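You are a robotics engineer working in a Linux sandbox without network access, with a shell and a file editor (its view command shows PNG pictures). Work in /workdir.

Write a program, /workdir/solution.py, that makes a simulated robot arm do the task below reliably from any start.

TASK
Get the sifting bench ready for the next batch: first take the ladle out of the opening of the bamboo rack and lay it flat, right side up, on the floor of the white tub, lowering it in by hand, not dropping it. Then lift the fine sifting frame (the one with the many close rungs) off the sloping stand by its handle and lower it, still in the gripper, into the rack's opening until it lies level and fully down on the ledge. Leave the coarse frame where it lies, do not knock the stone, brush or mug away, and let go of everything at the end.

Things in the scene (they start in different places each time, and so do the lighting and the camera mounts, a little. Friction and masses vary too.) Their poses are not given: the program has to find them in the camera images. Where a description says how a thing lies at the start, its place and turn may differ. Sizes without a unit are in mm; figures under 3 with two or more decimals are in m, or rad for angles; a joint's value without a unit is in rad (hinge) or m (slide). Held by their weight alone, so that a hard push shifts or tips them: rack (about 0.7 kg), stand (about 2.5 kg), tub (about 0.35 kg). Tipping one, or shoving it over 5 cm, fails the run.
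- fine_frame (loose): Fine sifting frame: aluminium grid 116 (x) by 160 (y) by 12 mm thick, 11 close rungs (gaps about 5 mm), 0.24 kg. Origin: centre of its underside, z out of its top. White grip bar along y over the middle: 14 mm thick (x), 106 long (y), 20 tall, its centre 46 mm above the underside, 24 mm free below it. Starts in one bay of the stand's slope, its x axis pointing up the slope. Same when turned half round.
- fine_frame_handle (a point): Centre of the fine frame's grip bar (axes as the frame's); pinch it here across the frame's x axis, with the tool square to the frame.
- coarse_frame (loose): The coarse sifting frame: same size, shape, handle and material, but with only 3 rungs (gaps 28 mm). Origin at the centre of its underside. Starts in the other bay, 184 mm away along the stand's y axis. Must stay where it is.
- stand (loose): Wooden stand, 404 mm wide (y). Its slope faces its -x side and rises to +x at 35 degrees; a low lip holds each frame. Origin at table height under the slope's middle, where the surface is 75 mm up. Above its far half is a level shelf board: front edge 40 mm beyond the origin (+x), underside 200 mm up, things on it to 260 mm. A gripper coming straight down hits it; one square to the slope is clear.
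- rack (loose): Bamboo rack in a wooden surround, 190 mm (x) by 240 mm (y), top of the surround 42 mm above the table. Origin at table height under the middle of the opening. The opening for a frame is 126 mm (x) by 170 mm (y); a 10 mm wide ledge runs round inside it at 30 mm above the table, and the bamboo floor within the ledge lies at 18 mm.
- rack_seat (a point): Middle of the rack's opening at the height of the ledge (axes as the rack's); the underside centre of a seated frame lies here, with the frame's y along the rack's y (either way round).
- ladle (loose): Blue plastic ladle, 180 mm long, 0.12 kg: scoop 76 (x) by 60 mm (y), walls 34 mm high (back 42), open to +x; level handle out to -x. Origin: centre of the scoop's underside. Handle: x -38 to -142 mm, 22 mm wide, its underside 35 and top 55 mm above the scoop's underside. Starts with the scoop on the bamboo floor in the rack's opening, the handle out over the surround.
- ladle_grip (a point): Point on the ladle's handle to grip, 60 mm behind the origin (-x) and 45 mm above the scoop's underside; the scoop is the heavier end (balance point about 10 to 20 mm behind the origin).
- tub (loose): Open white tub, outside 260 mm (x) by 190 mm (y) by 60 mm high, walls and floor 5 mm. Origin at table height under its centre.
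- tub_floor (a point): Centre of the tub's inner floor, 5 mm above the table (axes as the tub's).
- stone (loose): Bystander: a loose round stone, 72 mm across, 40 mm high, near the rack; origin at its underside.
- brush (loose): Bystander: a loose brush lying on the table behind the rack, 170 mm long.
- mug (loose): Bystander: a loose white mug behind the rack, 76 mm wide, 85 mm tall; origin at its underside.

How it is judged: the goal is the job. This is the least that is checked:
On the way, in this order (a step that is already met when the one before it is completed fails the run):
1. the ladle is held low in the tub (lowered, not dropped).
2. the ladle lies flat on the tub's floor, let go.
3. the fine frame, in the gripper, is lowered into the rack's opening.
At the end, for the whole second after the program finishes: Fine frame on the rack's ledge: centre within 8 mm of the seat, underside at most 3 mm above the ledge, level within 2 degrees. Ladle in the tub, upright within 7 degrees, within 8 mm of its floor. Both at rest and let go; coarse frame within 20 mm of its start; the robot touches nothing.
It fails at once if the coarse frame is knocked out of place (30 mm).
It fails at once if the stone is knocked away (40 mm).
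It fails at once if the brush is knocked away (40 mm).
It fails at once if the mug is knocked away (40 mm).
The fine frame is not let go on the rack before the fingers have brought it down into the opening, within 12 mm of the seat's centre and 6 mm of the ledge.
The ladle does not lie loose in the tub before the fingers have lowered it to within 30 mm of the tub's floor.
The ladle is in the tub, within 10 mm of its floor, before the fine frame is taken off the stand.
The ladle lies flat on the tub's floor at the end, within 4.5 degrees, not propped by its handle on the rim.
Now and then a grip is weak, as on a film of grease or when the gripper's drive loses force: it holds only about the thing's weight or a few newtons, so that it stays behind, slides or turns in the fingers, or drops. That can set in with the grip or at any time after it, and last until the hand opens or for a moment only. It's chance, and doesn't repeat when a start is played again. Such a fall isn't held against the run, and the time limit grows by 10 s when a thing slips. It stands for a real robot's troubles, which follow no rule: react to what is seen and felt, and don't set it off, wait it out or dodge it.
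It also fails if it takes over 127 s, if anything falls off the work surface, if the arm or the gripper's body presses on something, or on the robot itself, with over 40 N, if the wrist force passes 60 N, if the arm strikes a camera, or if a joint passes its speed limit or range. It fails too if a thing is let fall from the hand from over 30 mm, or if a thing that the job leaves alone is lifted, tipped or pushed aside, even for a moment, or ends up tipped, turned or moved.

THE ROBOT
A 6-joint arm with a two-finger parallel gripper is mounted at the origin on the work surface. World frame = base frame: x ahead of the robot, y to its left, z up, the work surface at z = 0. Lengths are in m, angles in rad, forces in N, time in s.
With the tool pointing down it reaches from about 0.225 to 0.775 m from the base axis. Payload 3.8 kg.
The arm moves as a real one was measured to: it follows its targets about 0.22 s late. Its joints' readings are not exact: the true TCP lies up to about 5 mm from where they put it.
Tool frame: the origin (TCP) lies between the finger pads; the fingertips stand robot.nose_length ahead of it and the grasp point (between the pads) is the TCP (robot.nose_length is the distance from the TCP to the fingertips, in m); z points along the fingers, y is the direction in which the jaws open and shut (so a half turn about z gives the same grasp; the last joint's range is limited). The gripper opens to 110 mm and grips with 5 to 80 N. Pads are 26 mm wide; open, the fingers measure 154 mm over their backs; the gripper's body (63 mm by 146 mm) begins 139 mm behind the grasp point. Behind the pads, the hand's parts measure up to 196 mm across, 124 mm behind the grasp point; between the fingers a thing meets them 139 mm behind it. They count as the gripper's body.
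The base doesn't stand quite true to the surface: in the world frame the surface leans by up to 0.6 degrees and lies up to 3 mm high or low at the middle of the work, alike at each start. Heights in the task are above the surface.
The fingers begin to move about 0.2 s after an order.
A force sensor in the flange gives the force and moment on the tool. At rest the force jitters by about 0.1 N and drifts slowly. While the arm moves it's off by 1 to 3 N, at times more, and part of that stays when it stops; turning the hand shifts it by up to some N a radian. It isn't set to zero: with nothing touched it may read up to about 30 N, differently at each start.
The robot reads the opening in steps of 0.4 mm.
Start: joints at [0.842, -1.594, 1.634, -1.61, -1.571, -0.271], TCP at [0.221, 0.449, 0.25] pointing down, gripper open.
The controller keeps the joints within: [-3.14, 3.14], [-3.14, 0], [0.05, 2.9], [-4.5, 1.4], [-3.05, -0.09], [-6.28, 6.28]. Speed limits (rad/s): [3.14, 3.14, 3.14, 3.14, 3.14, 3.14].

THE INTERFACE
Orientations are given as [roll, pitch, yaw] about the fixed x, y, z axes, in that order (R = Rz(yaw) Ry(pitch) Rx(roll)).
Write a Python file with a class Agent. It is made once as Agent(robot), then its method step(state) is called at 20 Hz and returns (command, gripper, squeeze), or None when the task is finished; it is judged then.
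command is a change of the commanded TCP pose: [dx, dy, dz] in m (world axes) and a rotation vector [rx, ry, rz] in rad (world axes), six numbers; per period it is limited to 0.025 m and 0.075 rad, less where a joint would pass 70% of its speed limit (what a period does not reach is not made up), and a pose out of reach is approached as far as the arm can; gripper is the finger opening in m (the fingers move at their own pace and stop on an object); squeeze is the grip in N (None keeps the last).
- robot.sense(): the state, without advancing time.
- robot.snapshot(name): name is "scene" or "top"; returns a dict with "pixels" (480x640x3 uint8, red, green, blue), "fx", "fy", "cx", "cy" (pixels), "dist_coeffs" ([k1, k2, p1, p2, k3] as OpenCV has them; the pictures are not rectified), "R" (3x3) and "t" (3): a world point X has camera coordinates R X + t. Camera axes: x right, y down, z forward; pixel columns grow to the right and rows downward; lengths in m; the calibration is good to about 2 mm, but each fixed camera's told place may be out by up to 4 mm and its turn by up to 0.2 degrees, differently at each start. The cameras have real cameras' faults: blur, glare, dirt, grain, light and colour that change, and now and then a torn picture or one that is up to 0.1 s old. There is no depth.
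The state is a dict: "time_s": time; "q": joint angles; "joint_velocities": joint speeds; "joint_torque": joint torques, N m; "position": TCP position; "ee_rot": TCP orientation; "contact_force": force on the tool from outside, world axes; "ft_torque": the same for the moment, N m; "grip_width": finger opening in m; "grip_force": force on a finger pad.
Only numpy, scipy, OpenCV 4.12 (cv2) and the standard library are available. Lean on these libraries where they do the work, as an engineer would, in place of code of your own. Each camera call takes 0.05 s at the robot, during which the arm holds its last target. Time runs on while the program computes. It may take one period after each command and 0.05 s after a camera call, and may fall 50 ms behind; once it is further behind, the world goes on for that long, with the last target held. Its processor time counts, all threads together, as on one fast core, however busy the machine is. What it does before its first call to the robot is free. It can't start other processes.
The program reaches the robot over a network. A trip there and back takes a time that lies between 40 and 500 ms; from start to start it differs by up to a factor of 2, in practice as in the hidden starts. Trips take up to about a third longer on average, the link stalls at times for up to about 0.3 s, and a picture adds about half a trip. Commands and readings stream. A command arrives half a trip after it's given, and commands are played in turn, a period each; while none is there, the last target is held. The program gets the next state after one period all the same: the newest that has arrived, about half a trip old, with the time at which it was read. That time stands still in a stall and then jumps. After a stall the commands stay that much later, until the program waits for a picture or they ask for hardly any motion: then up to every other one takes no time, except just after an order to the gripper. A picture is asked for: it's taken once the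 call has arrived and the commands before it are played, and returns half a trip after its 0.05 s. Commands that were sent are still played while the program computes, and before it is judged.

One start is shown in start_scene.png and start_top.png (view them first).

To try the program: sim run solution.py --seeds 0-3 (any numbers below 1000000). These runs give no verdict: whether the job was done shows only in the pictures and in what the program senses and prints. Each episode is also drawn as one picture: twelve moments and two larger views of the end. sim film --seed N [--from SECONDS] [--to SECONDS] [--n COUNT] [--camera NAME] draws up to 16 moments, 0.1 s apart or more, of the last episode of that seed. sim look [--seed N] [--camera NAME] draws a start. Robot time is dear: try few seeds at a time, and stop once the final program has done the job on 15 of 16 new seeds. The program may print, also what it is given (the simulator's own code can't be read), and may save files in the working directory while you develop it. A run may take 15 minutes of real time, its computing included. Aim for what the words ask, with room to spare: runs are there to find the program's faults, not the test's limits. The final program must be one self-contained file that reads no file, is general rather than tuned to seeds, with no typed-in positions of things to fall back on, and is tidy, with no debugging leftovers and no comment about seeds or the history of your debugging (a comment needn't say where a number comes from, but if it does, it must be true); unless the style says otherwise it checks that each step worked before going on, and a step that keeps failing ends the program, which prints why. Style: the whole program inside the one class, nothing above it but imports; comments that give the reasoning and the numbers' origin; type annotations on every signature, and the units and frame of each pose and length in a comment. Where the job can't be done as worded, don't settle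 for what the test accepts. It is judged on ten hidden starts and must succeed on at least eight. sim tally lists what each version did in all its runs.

View /workdir/start_scene.png

View /workdir/start_top.png

```bash
cd /workdir; ls -la; sim --help; sim run --help; sim look --help; sim film --help; nproc; python3 -V; python3 -c "import scipy,numpy;print(scipy.__version__,numpy.__version__)"; python3 -c "import matplotlib"
```

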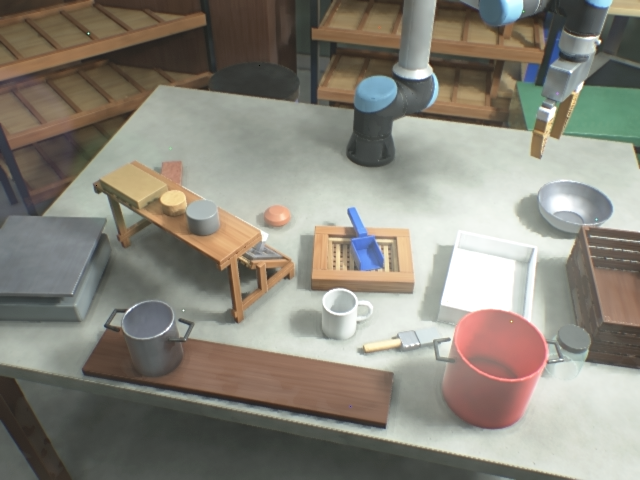

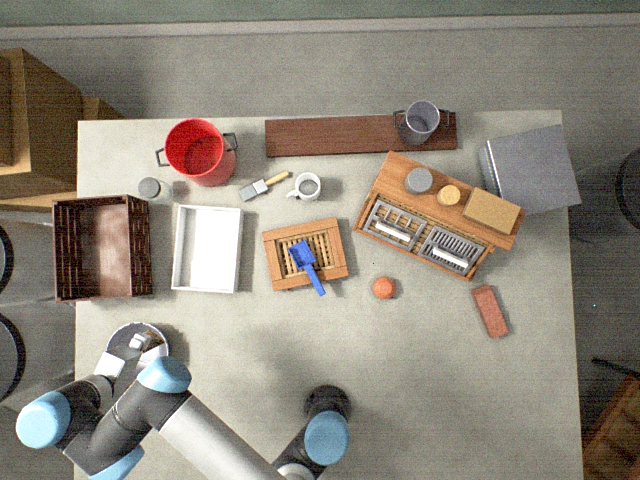

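```text
total 968
drwxr-xr-x  3 agent agent   4096 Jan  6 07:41 .
drwxr-xr-x 23 root  root    4096 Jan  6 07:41 ..
drwxr-xr-x  2 agent agent   4096 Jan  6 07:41 pics
-rw-r--r--  1 agent agent 364185 Jan  1  1970 start_scene.png
-rw-r--r--  1 agent agent 610999 Jan  1  1970 start_top.png
usage: sim [-h] {run,look,film,tally} ...

positional arguments:
  {run,look,film,tally}

options:
  -h, --help            show this help message and exit
usage: sim run [-h] [--seeds SEEDS] [--film] program

positional arguments:
  program

options:
  -h, --help     show this help message and exit
  --seeds SEEDS
  --film
usage: sim look [-h] [--seed SEED] [--camera CAMERA]

options:
  -h, --help       show this help message and exit
  --seed SEED
  --camera CAMERA
usage: sim film [-h] [--seed SEED] [--from START] [--to STOP] [--n N]
                [--camera CAMERA]

options:
  -h, --help       show this help message and exit
  --seed SEED
  --from START
  --to STOP
  --n N
  --camera CAMERA
4
Python 3.13.15
1.16.1 2.3.5
Traceback (most recent call last):
  File "<string>", line 1, in <module>
    import matplotlib
ModuleNotFoundError: No module named 'matplotlib'
```

```bash
cd /workdir; mkdir -p data; cat > grab.py <<'E'
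import numpy as np, pickle, time, os
class Agent:
    def __init__(s, robot):
        s.r=robot
        print([a for a in dir(robot) if not a.startswith('_')], robot.nose_length)
        st=robot.sense(); print(st)
        d={'top':[], 'scene':[], 'st':st}
        for i in range(5):
            for n in ('top','scene'):
                d[n].append(robot.snapshot(n))
            print(robot.sense()['time_s'])
        for n in ('top','scene'): print({k:v for k,v in d[n][0].items() if k!='pixels'})
        k=len(os.listdir('/workdir/data'))
        pickle.dump(d,open('/workdir/data/g%03d_%d.pkl'%(k,os.getpid()),'wb'))
    def step(s,state):
        return None
E
time sim run grab.py --seeds 0-3; ls data pics; sim look --seed 5; sim tally
```

```text
seed 0: ran (6.75 s)
  peaks (forces smoothed over 0.04 s; joint_speed as a share of its limit): {'wrist_N': 0.04, 'joint_speed': 0.0}
  printed:
    ['Unreachable', 'nose_length', 'sense', 'snapshot'] 0.019
    {'time_s': 0.0, 'q': array([ 0.841692, -1.594308,  1.633824, -1.610292, -1.5708  , -0.271332]), 'joint_velocities': array([ 0.00044217, -0.00065173, -0.00118017, -0.00059244, -0.0010452 ,
            0.00073826]), 'joint_torque': array([-4.40706690e-02, -2.34751682e+01, -2.45694868e+01, -2.86927619e+00,
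           -1.69974246e-02,  1.76109143e-02]), 'position': array([0.22097425, 0.44850529, 0.25009426]), 'ee_rot': array([ 3.14159074e+00, -2.05676080e-05, -2.02856865e+00]), 'contact_force': array([  8.76867019,  16.47332034, -27.5685661 ]), 'ft_torque': array([ 0.73457214, -0.10003764,  0.17489783]), 'grip_force': 0.0, 'grip_width': 0.110376}
    0.9
    1.9917
    3.1
    4.1917
    5.275
    {'fx': 381.9, 'fy': 381.9, 'cx': 325.7, 'cy': 241.8, 'dist_coeffs': array([0., 0., 0., 0., 0.]), 'R': array([[-0.00593046, -0.99997647, -0.00344732],
           [-0.99679513,  0.00618655, -0.07975714],
           [ 0.07977659,  0.00296327, -0.99680836]]), 't': array([-0.01011516,  0.54916023,  1.18916836])}
    {'fx': 600.9, 'fy': 600.9, 'cx': 331.6, 'cy': 251.7, 'dist_coeffs': array([0.0297, 0.    , 0.    , 0.    , 0.    ]), 'R': array([[-0.17532126,  0.9844439 ,  0.01151821],
           [ 0.67978999,  0.12951111, -0.72188118],
           [-0.71214326, -0.11873116, -0.69192116]]), 't': array([ 0.0889612 , -0.29894739,  1.84545338])}
seed 1: ran (9.27 s)
  peaks (forces smoothed over 0.04 s; joint_speed as a share of its limit): {'wrist_N': 0.04, 'joint_speed': 0.0}
  printed:
    ['Unreachable', 'nose_length', 'sense', 'snapshot'] 0.019
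    {'time_s': 0.0, 'q': array([ 0.841704, -1.594296,  1.6338  , -1.610316, -1.5708  , -0.271296]), 'joint_velocities': array([-4.41250077e-04, -2.89788709e-05, -9.91753733e-04, -1.13920450e-04,
            1.41308875e-03,  1.85293468e-03]), 'joint_torque': array([ -0.03452456, -23.53289345, -24.54769925,  -2.86273874,
             0.03164744,   0.04099628]), 'position': array([0.22098012, 0.44852054, 0.25010268]), 'ee_rot': array([-3.14158491e+00,  1.41156018e-05, -2.02859265e+00]), 'contact_force': array([  2.34814806, -15.97547726,  -7.11623891]), 'ft_torque': array([ 0.01353775, -0.08595574,  0.21248179]), 'grip_force': 0.0, 'grip_width': 0.110376}
    1.2083
    2.9667
    4.55
    6.1833
    7.7083
    {'fx': 381.9, 'fy': 381.9, 'cx': 325.7, 'cy': 241.8, 'dist_coeffs': array([0., 0., 0., 0., 0.]), 'R': array([[-0.02019957, -0.99977202, -0.00692004],
           [-0.99579874,  0.02073664, -0.08919006],
           [ 0.08931323,  0.00508937, -0.99599059]]), 't': array([0.0101538 , 0.5474582 , 1.20781764])}
    {'fx': 600.9, 'fy': 600.9, 'cx': 331.6, 'cy': 251.7, 'dist_coeffs': array([0.0297, 0.    , 0.    , 0.    , 0.    ]), 'R': array([[-0.14668162,  0.98910213,  0.01270747],
           [ 0.67281612,  0.10917774, -0.73170943],
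           [-0.72512273, -0.09877853, -0.68149822]]), 't': array([ 0.06528989, -0.30001254,  1.82515905])}
seed 2: ran (7.44 s)
  peaks (forces smoothed over 0.04 s; joint_speed as a share of its limit): {'wrist_N': 0.04, 'joint_speed': 0.0}
  printed:
    ['Unreachable', 'nose_length', 'sense', 'snapshot'] 0.019
    {'time_s': 0.0, 'q': array([ 0.841728, -1.594296,  1.633812, -1.610292, -1.570812, -0.271284]), 'joint_velocities': array([-0.00060056, -0.00082659,  0.00091153,  0.00040017,  0.00079408,
           -0.00020109]), 'joint_torque': array([-4.39125277e-02, -2.35716970e+01, -2.45712071e+01, -2.87015376e+00,
           -1.30030286e-02, -3.17073330e-02]), 'position': array([0.22096438, 0.44851447, 0.25009438]), 'ee_rot': array([-3.14158300e+00, -2.37833240e-05, -2.02858065e+00]), 'contact_force': array([ -0.65900871,  -5.8648572 , -23.73071342]), 'ft_torque': array([-0.14193656, -0.31395357,  0.08294699]), 'grip_force': 0.0, 'grip_width': 0.110376}
    0.975
    2.125
    3.4167
    4.5833
    5.95
    {'fx': 381.9, 'fy': 381.9, 'cx': 325.7, 'cy': 241.8, 'dist_coeffs': array([0., 0., 0., 0., 0.]), 'R': array([[ 0.01495597, -0.99967337,  0.02072353],
           [-0.99635303, -0.01664117, -0.08368823],
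           [ 0.08400575, -0.01939632, -0.99627648]]), 't': array([-0.02215396,  0.55074789,  1.2129955 ])}
    {'fx': 600.9, 'fy': 600.9, 'cx': 331.6, 'cy': 251.7, 'dist_coeffs': array([0.0297, 0.    , 0.    , 0.    , 0.    ]), 'R': array([[-0.1720453 ,  0.98501982, -0.01167734],
           [ 0.6781277 ,  0.10982811, -0.72669155],
           [-0.71452308, -0.13294259, -0.68686464]]), 't': array([ 0.10716821, -0.31087838,  1.8525854 ])}
seed 3: ran (7.68 s)
  peaks (forces smoothed over 0.04 s; joint_speed as a share of its limit): {'wrist_N': 0.04, 'joint_speed': 0.0}
  printed:
    ['Unreachable', 'nose_length', 'sense', 'snapshot'] 0.019
    {'time_s': 0.0, 'q': array([ 0.841704, -1.594296,  1.6338  , -1.610304, -1.570776, -0.271296]), 'joint_velocities': array([-8.10943825e-04,  3.84114710e-04,  2.38956187e-04,  6.54472770e-04,
           -2.32366053e-04,  9.89085063e-05]), 'joint_torque': array([-8.07566374e-02, -2.36368909e+01, -2.45811245e+01, -2.82076654e+00,
            7.77000832e-03, -6.31037973e-03]), 'position': array([0.22097177, 0.4485228 , 0.25010148]), 'ee_rot': array([ 3.14157405e+00,  8.98603520e-06, -2.02859265e+00]), 'contact_force': array([7.85788461, 0.16309651, 1.11410431]), 'ft_torque': array([-0.01274531, -0.09399808,  0.05553858]), 'grip_force': 0.0, 'grip_width': 0.110376}
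    1.1417
    2.4083
    3.6083
    4.8583
    6.2083
    {'fx': 381.9, 'fy': 381.9, 'cx': 325.7, 'cy': 241.8, 'dist_coeffs': array([0., 0., 0., 0., 0.]), 'R': array([[ 0.02329965, -0.99960586, -0.01566035],
           [-0.99823727, -0.02240676, -0.05495717],
           [ 0.05458461,  0.01691323, -0.9983659 ]]), 't': array([0.0025636 , 0.52852176, 1.22915843])}
    {'fx': 600.9, 'fy': 600.9, 'cx': 331.6, 'cy': 251.7, 'dist_coeffs': array([0.0297, 0.    , 0.    , 0.    , 0.    ]), 'R': array([[-1.68403032e-01,  9.85718150e-01,  3.84367305e-04],
           [ 6.78787761e-01,  1.16248861e-01, -7.25074740e-01],
           [-7.14764013e-01, -1.21843881e-01, -6.88670077e-01]]), 't': array([ 0.10418259, -0.31114922,  1.8506731 ])}
4 run
data:
g000_869.pkl
g001_871.pkl
g002_870.pkl
g003_872.pkl

pics:
picture: /workdir/pics/look_1.png
version 1, grab.py: 4 runs, on seeds 0-3; peak wrist force 0 N, highest fall 0 mm, largest shift of a thing to be left alone 0 mm
The program as it stands hasn't run.

real	0m11.771s
user	0m0.030s
sys	0m0.000s
```

```bash
cd /workdir; cat > view.py <<'E'
import pickle,glob,cv2,numpy as np
fs=sorted(glob.glob('data/g*.pkl'))
for i,f in enumerate(fs):
    d=pickle.load(open(f,'rb'))
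    T=np.median([s['pixels'] for s in d['top']],0).astype(np.uint8)
    S=np.median([s['pixels'] for s in d['scene']],0).astype(np.uint8)
    a=cv2.resize(T[110:350,130:560],None,fx=3.2,fy=3.2,interpolation=cv2.INTER_CUBIC)
    b=cv2.resize(S[130:370,100:580],None,fx=a.shape[1]/480,fy=a.shape[1]/480,interpolation=cv2.INTER_CUBIC)
    cv2.imwrite(f'v{i}.png',np.vstack([a,b])[:,:,::-1])
E
python3 view.py
```

View /workdir/v0.png

View /workdir/v1.png

View /workdir/v2.png

View /workdir/v3.png

View /workdir/pics/look_1.png

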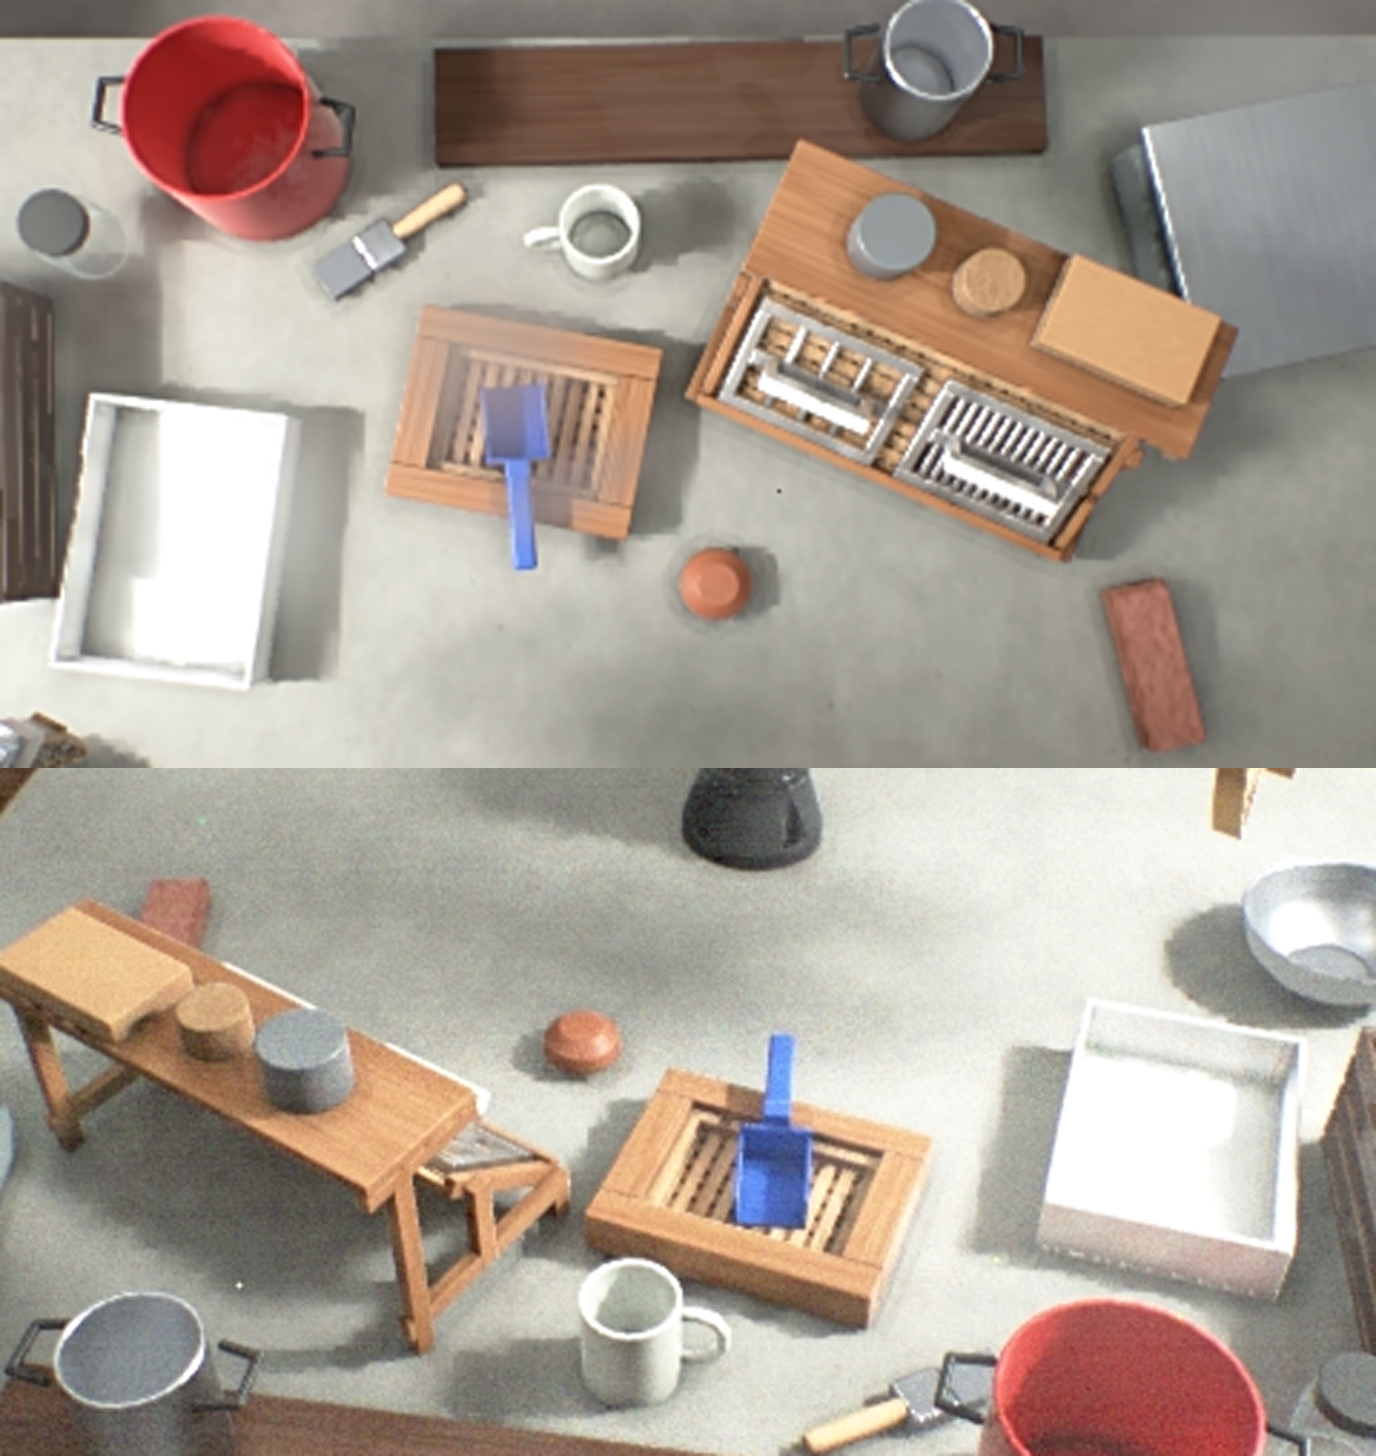

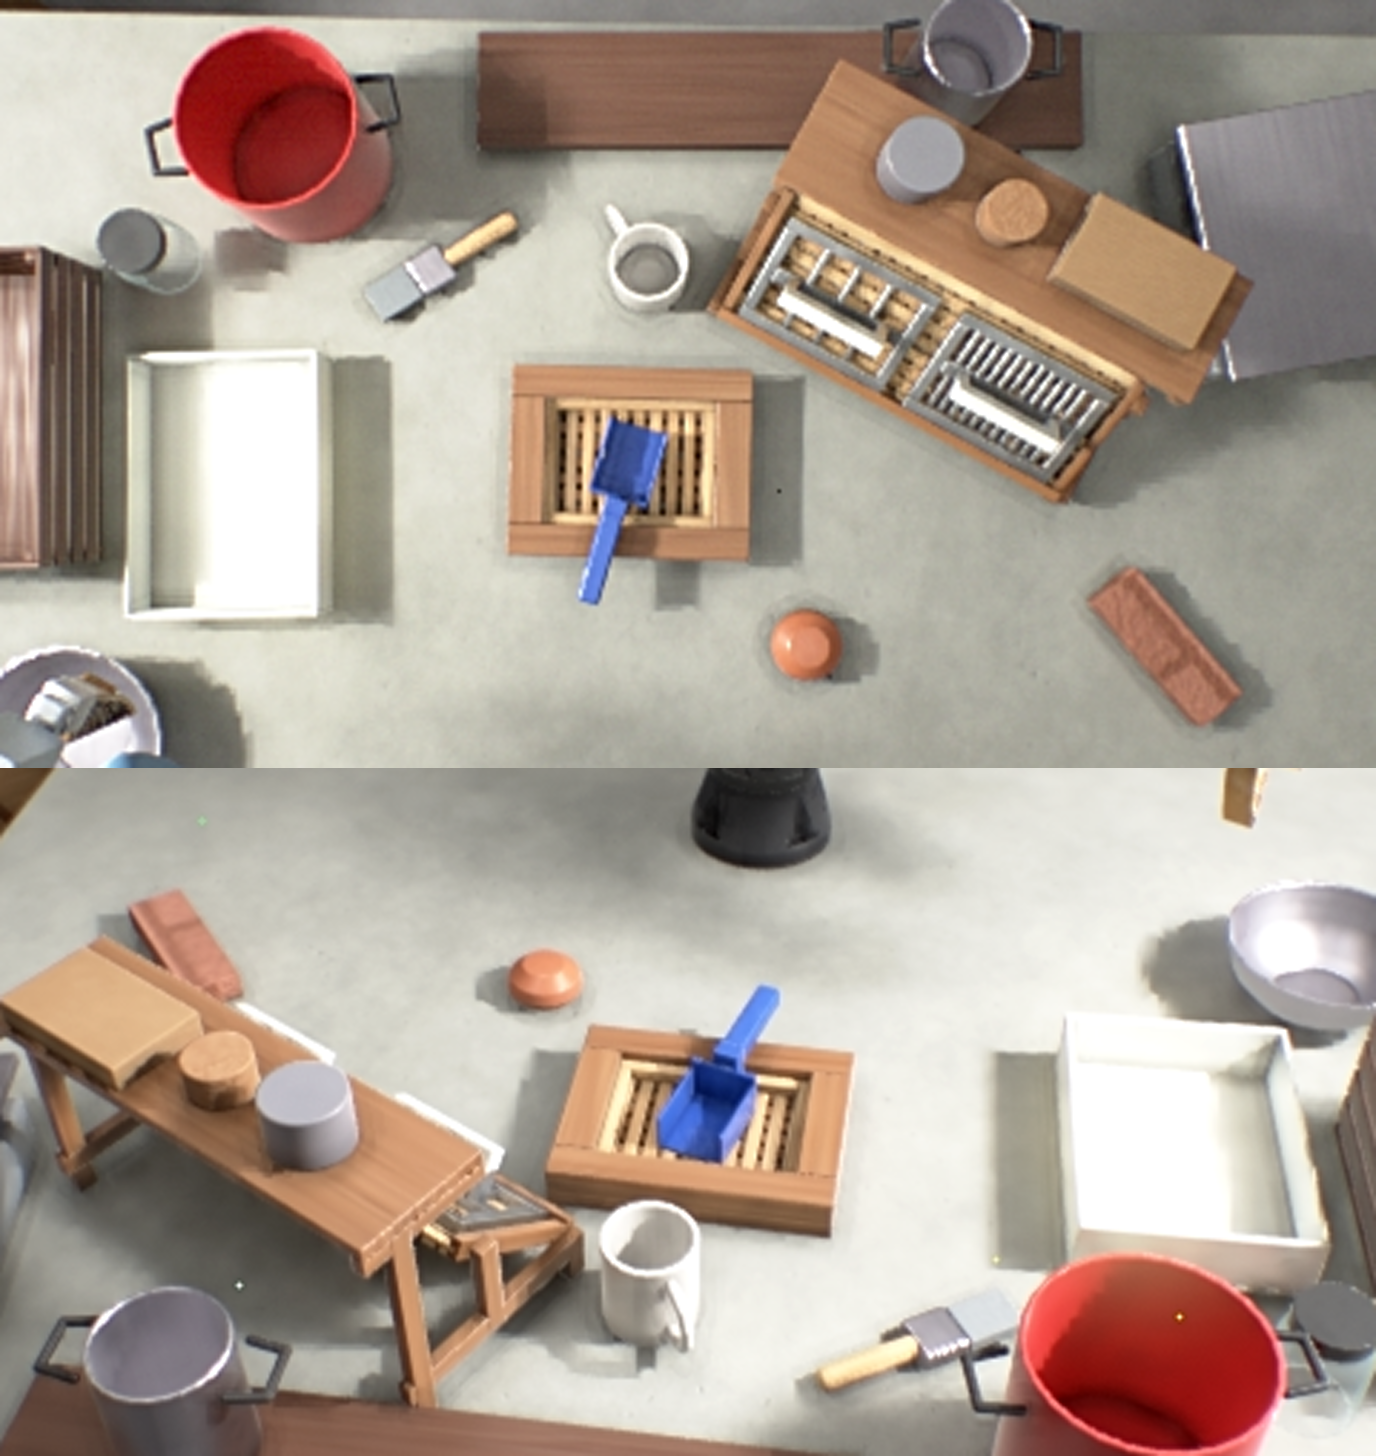

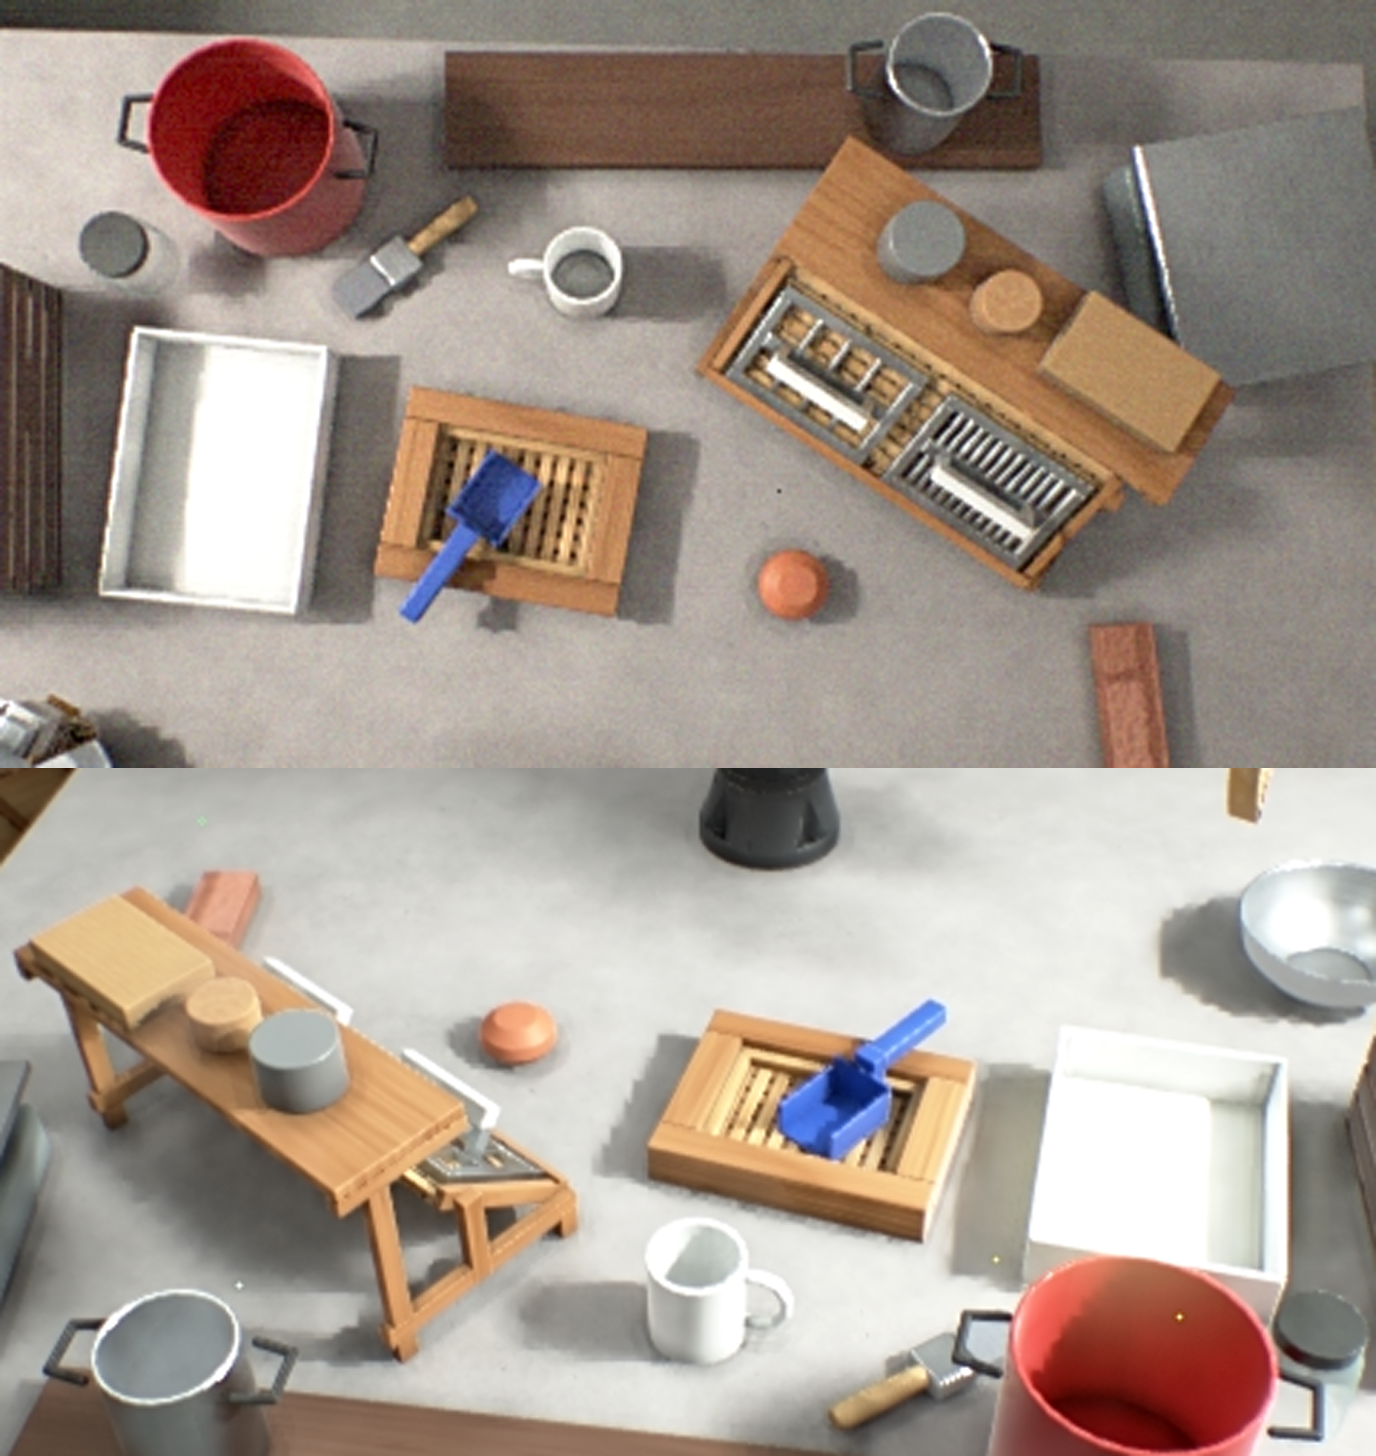

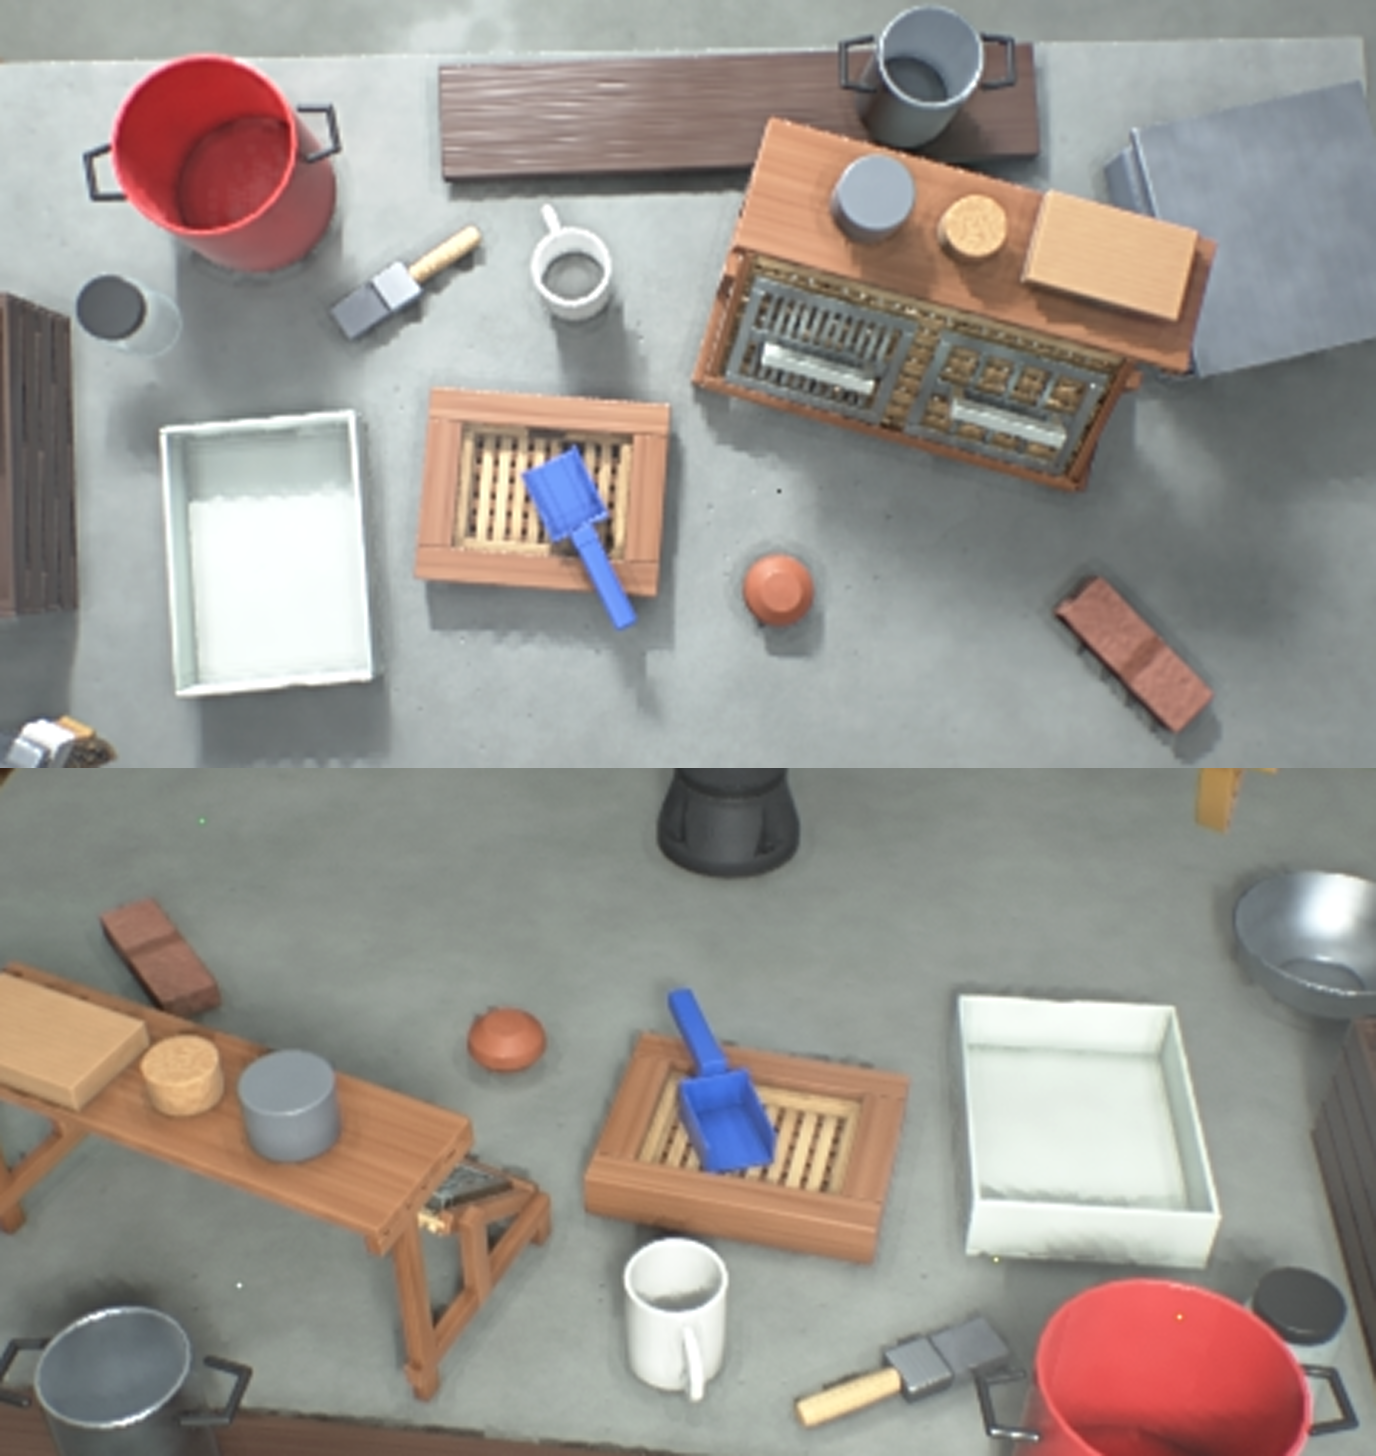

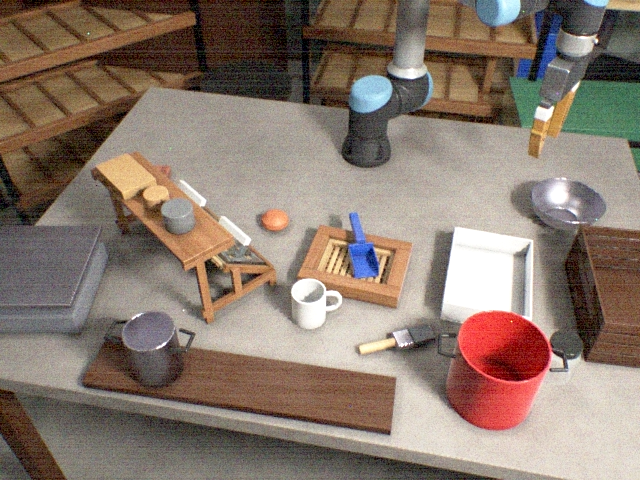

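```bash
cd /workdir; cat > dv.py <<'E'
import pickle,glob,cv2,numpy as np
from scipy.spatial.transform import Rotation as Ro
def load(f):
    d=pickle.load(open(f,'rb')); o={}
    for n in ('top','scene'):
        v=dict(d[n][0]); v['pixels']=np.median([s['pixels'] for s in d[n]],0).astype(np.uint8); o[n]=v
    return o
def proj(v,X):
    c=X@v['R'].T+v['t']; p=c[...,:2]/c[...,2:]; r2=(p**2).sum(-1,keepdims=True)
    p=p*(1+v['dist_coeffs'][0]*r2); return p*[v['fx'],v['fy']]+[v['cx'],v['cy']]
def back(v,uv,z):
    d=v['R'].T@np.array([(uv[0]-v['cx'])/v['fx'],(uv[1]-v['cy'])/v['fy'],1]); C=-v['R'].T@v['t']
    return C+d*(z-C[2])/d[2]
def rect(v,o,R,hx,hy,res):
    xs=np.arange(hx,-hx,-res); ys=np.arange(hy,-hy,-res)
    X=o+xs[:,None,None]*R[:,0]+ys[None,:,None]*R[:,1]
    uv=proj(v,X).astype(np.float32)
    return cv2.remap(v['pixels'],uv[...,0],uv[...,1],cv2.INTER_LANCZOS4)
E
cat > t1.py <<'E'
from dv import *
fs=sorted(glob.glob('data/g*.pkl'))
P=[((810,380),(1005,460)),((840,305),(1015,400)),((825,375),(995,480)),((820,345),(1012,398))]
out=[]
for f,(a,b) in zip(fs,P):
    o=load(f);v=o['top']
    A,B=[back(v,(p[0]/3.2+130,p[1]/3.2+110),.085) for p in (a,b)]
    d=A-B; yaw=np.arctan2(d[1],d[0])-np.pi/2; print(A,B,np.linalg.norm(d),np.degrees(yaw), -v['R'].T@v['t'],-o['scene']['R'].T@o['scene']['t'])
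    R=Ro.from_euler('xyz',[0,-np.radians(35),yaw]).as_matrix()
    out.append(rect(v,(A+B)/2,R,.1,.225,.0005))
cv2.imwrite('a.png',np.vstack([np.hstack(out[:2]),np.hstack(out[2:])])[:,:,::-1])
d=pickle.load(open(fs[2],'rb'))
cv2.imwrite('b.png',np.vstack([np.hstack([cv2.resize(s['pixels'][190:310,240:500],None,fx=2.4,fy=2.4) for s in d['top'][:3]]),np.hstack([cv2.resize(s['pixels'][190:310,300:560],None,fx=2.4,fy=2.4) for s in d['scene'][:3]])])[:,:,::-1])
for f in fs:
    d=pickle.load(open(f,'rb'))
    for n in ('top','scene'):
        g=[s['pixels'].astype(np.float32) for s in d[n]]
        print(n,[x.mean((0,1)).round(0).tolist() for x in g],np.std(g[0]-g[1]),[np.round(cv2.phaseCorrelate(g[0].mean(2),x.mean(2))[0],2).tolist() for x in g[1:]])
E
python3 t1.py
```

View /workdir/a.png

View /workdir/b.png

```text
[ 0.58240032 -0.18684037  0.085     ] [ 0.50593861 -0.36788851  0.085     ] 0.19653198647988798 -22.895700665846903 [ 0.45247246 -0.01703616  1.22913754] [1.53304542 0.17025252 1.06007907]
[ 0.64159807 -0.18961272  0.085     ] [ 0.55364694 -0.35771399  0.085     ] 0.1897193685760121 -27.618710752901336 [ 0.46043725 -0.00638399  1.25623607] [1.55154348 0.15896927 1.0488567 ]
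[ 0.59442858 -0.20384287  0.085     ] [ 0.49547467 -0.36828321  0.085     ] 0.1919179503082605 -31.037919239887135 [0.44717206 0.01054601 1.25502911] [1.55296806 0.17486788 1.04781415]
[ 0.61244344 -0.18944441  0.085     ] [ 0.55728392 -0.37142507  0.085     ] 0.19015659434718915 -16.862397556589823 [ 0.43748919 -0.00734799  1.25187309] [1.53489442 0.14846285 1.02349097]
top [[140.0, 133.0, 125.0], [123.0, 117.0, 110.0], [140.0, 133.0, 125.0], [150.0, 143.0, 135.0], [130.0, 123.0, 116.0]] 4.73395 [[-0.01, -0.01], [0.0, 0.0], [0.0, 0.0], [-0.01, -0.0]]
scene [[144.0, 134.0, 123.0], [144.0, 134.0, 123.0], [141.0, 131.0, 120.0], [138.0, 129.0, 118.0], [141.0, 132.0, 121.0]] 11.948544 [[0.0, 0.02], [0.0, 0.02], [-0.01, -0.0], [0.0, 0.01]]
top [[133.0, 128.0, 119.0], [126.0, 121.0, 113.0], [133.0, 128.0, 119.0], [140.0, 134.0, 125.0], [133.0, 128.0, 119.0]] 3.4774656 [[-0.0, 0.0], [-0.0, 0.01], [0.01, -0.0], [0.0, 0.0]]
scene [[140.0, 127.0, 117.0], [168.0, 155.0, 144.0], [164.0, 150.0, 140.0], [98.0, 89.0, 81.0], [140.0, 128.0, 118.0]] 10.716219 [[0.0, 0.0], [0.01, 0.0], [-0.02, -0.0], [0.0, -0.0]]
top [[121.0, 113.0, 105.0], [121.0, 113.0, 105.0], [119.0, 111.0, 103.0], [164.0, 154.0, 144.0], [120.0, 112.0, 104.0]] 10.3019 [[-0.01, 0.01], [-0.0, -0.0], [0.01, 0.0], [-0.0, 0.01]]
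scene [[183.0, 171.0, 159.0], [159.0, 148.0, 136.0], [144.0, 134.0, 123.0], [106.0, 98.0, 89.0], [144.0, 134.0, 123.0]] 11.7236395 [[0.01, -0.03], [-0.02, -0.02], [-0.03, -0.02], [-0.02, -0.02]]
top [[133.0, 134.0, 131.0], [136.0, 137.0, 134.0], [122.0, 123.0, 121.0], [133.0, 134.0, 131.0], [133.0, 134.0, 131.0]] 1.2603017 [[0.0, 0.01], [-0.01, -0.01], [-0.0, -0.01], [-0.0, -0.0]]
scene [[127.0, 120.0, 110.0], [128.0, 121.0, 112.0], [79.0, 74.0, 68.0], [128.0, 121.0, 111.0], [124.0, 117.0, 108.0]] 5.330536 [[-0.01, 0.0], [0.01, 0.01], [-0.01, 0.0], [-0.01, 0.0]]
```

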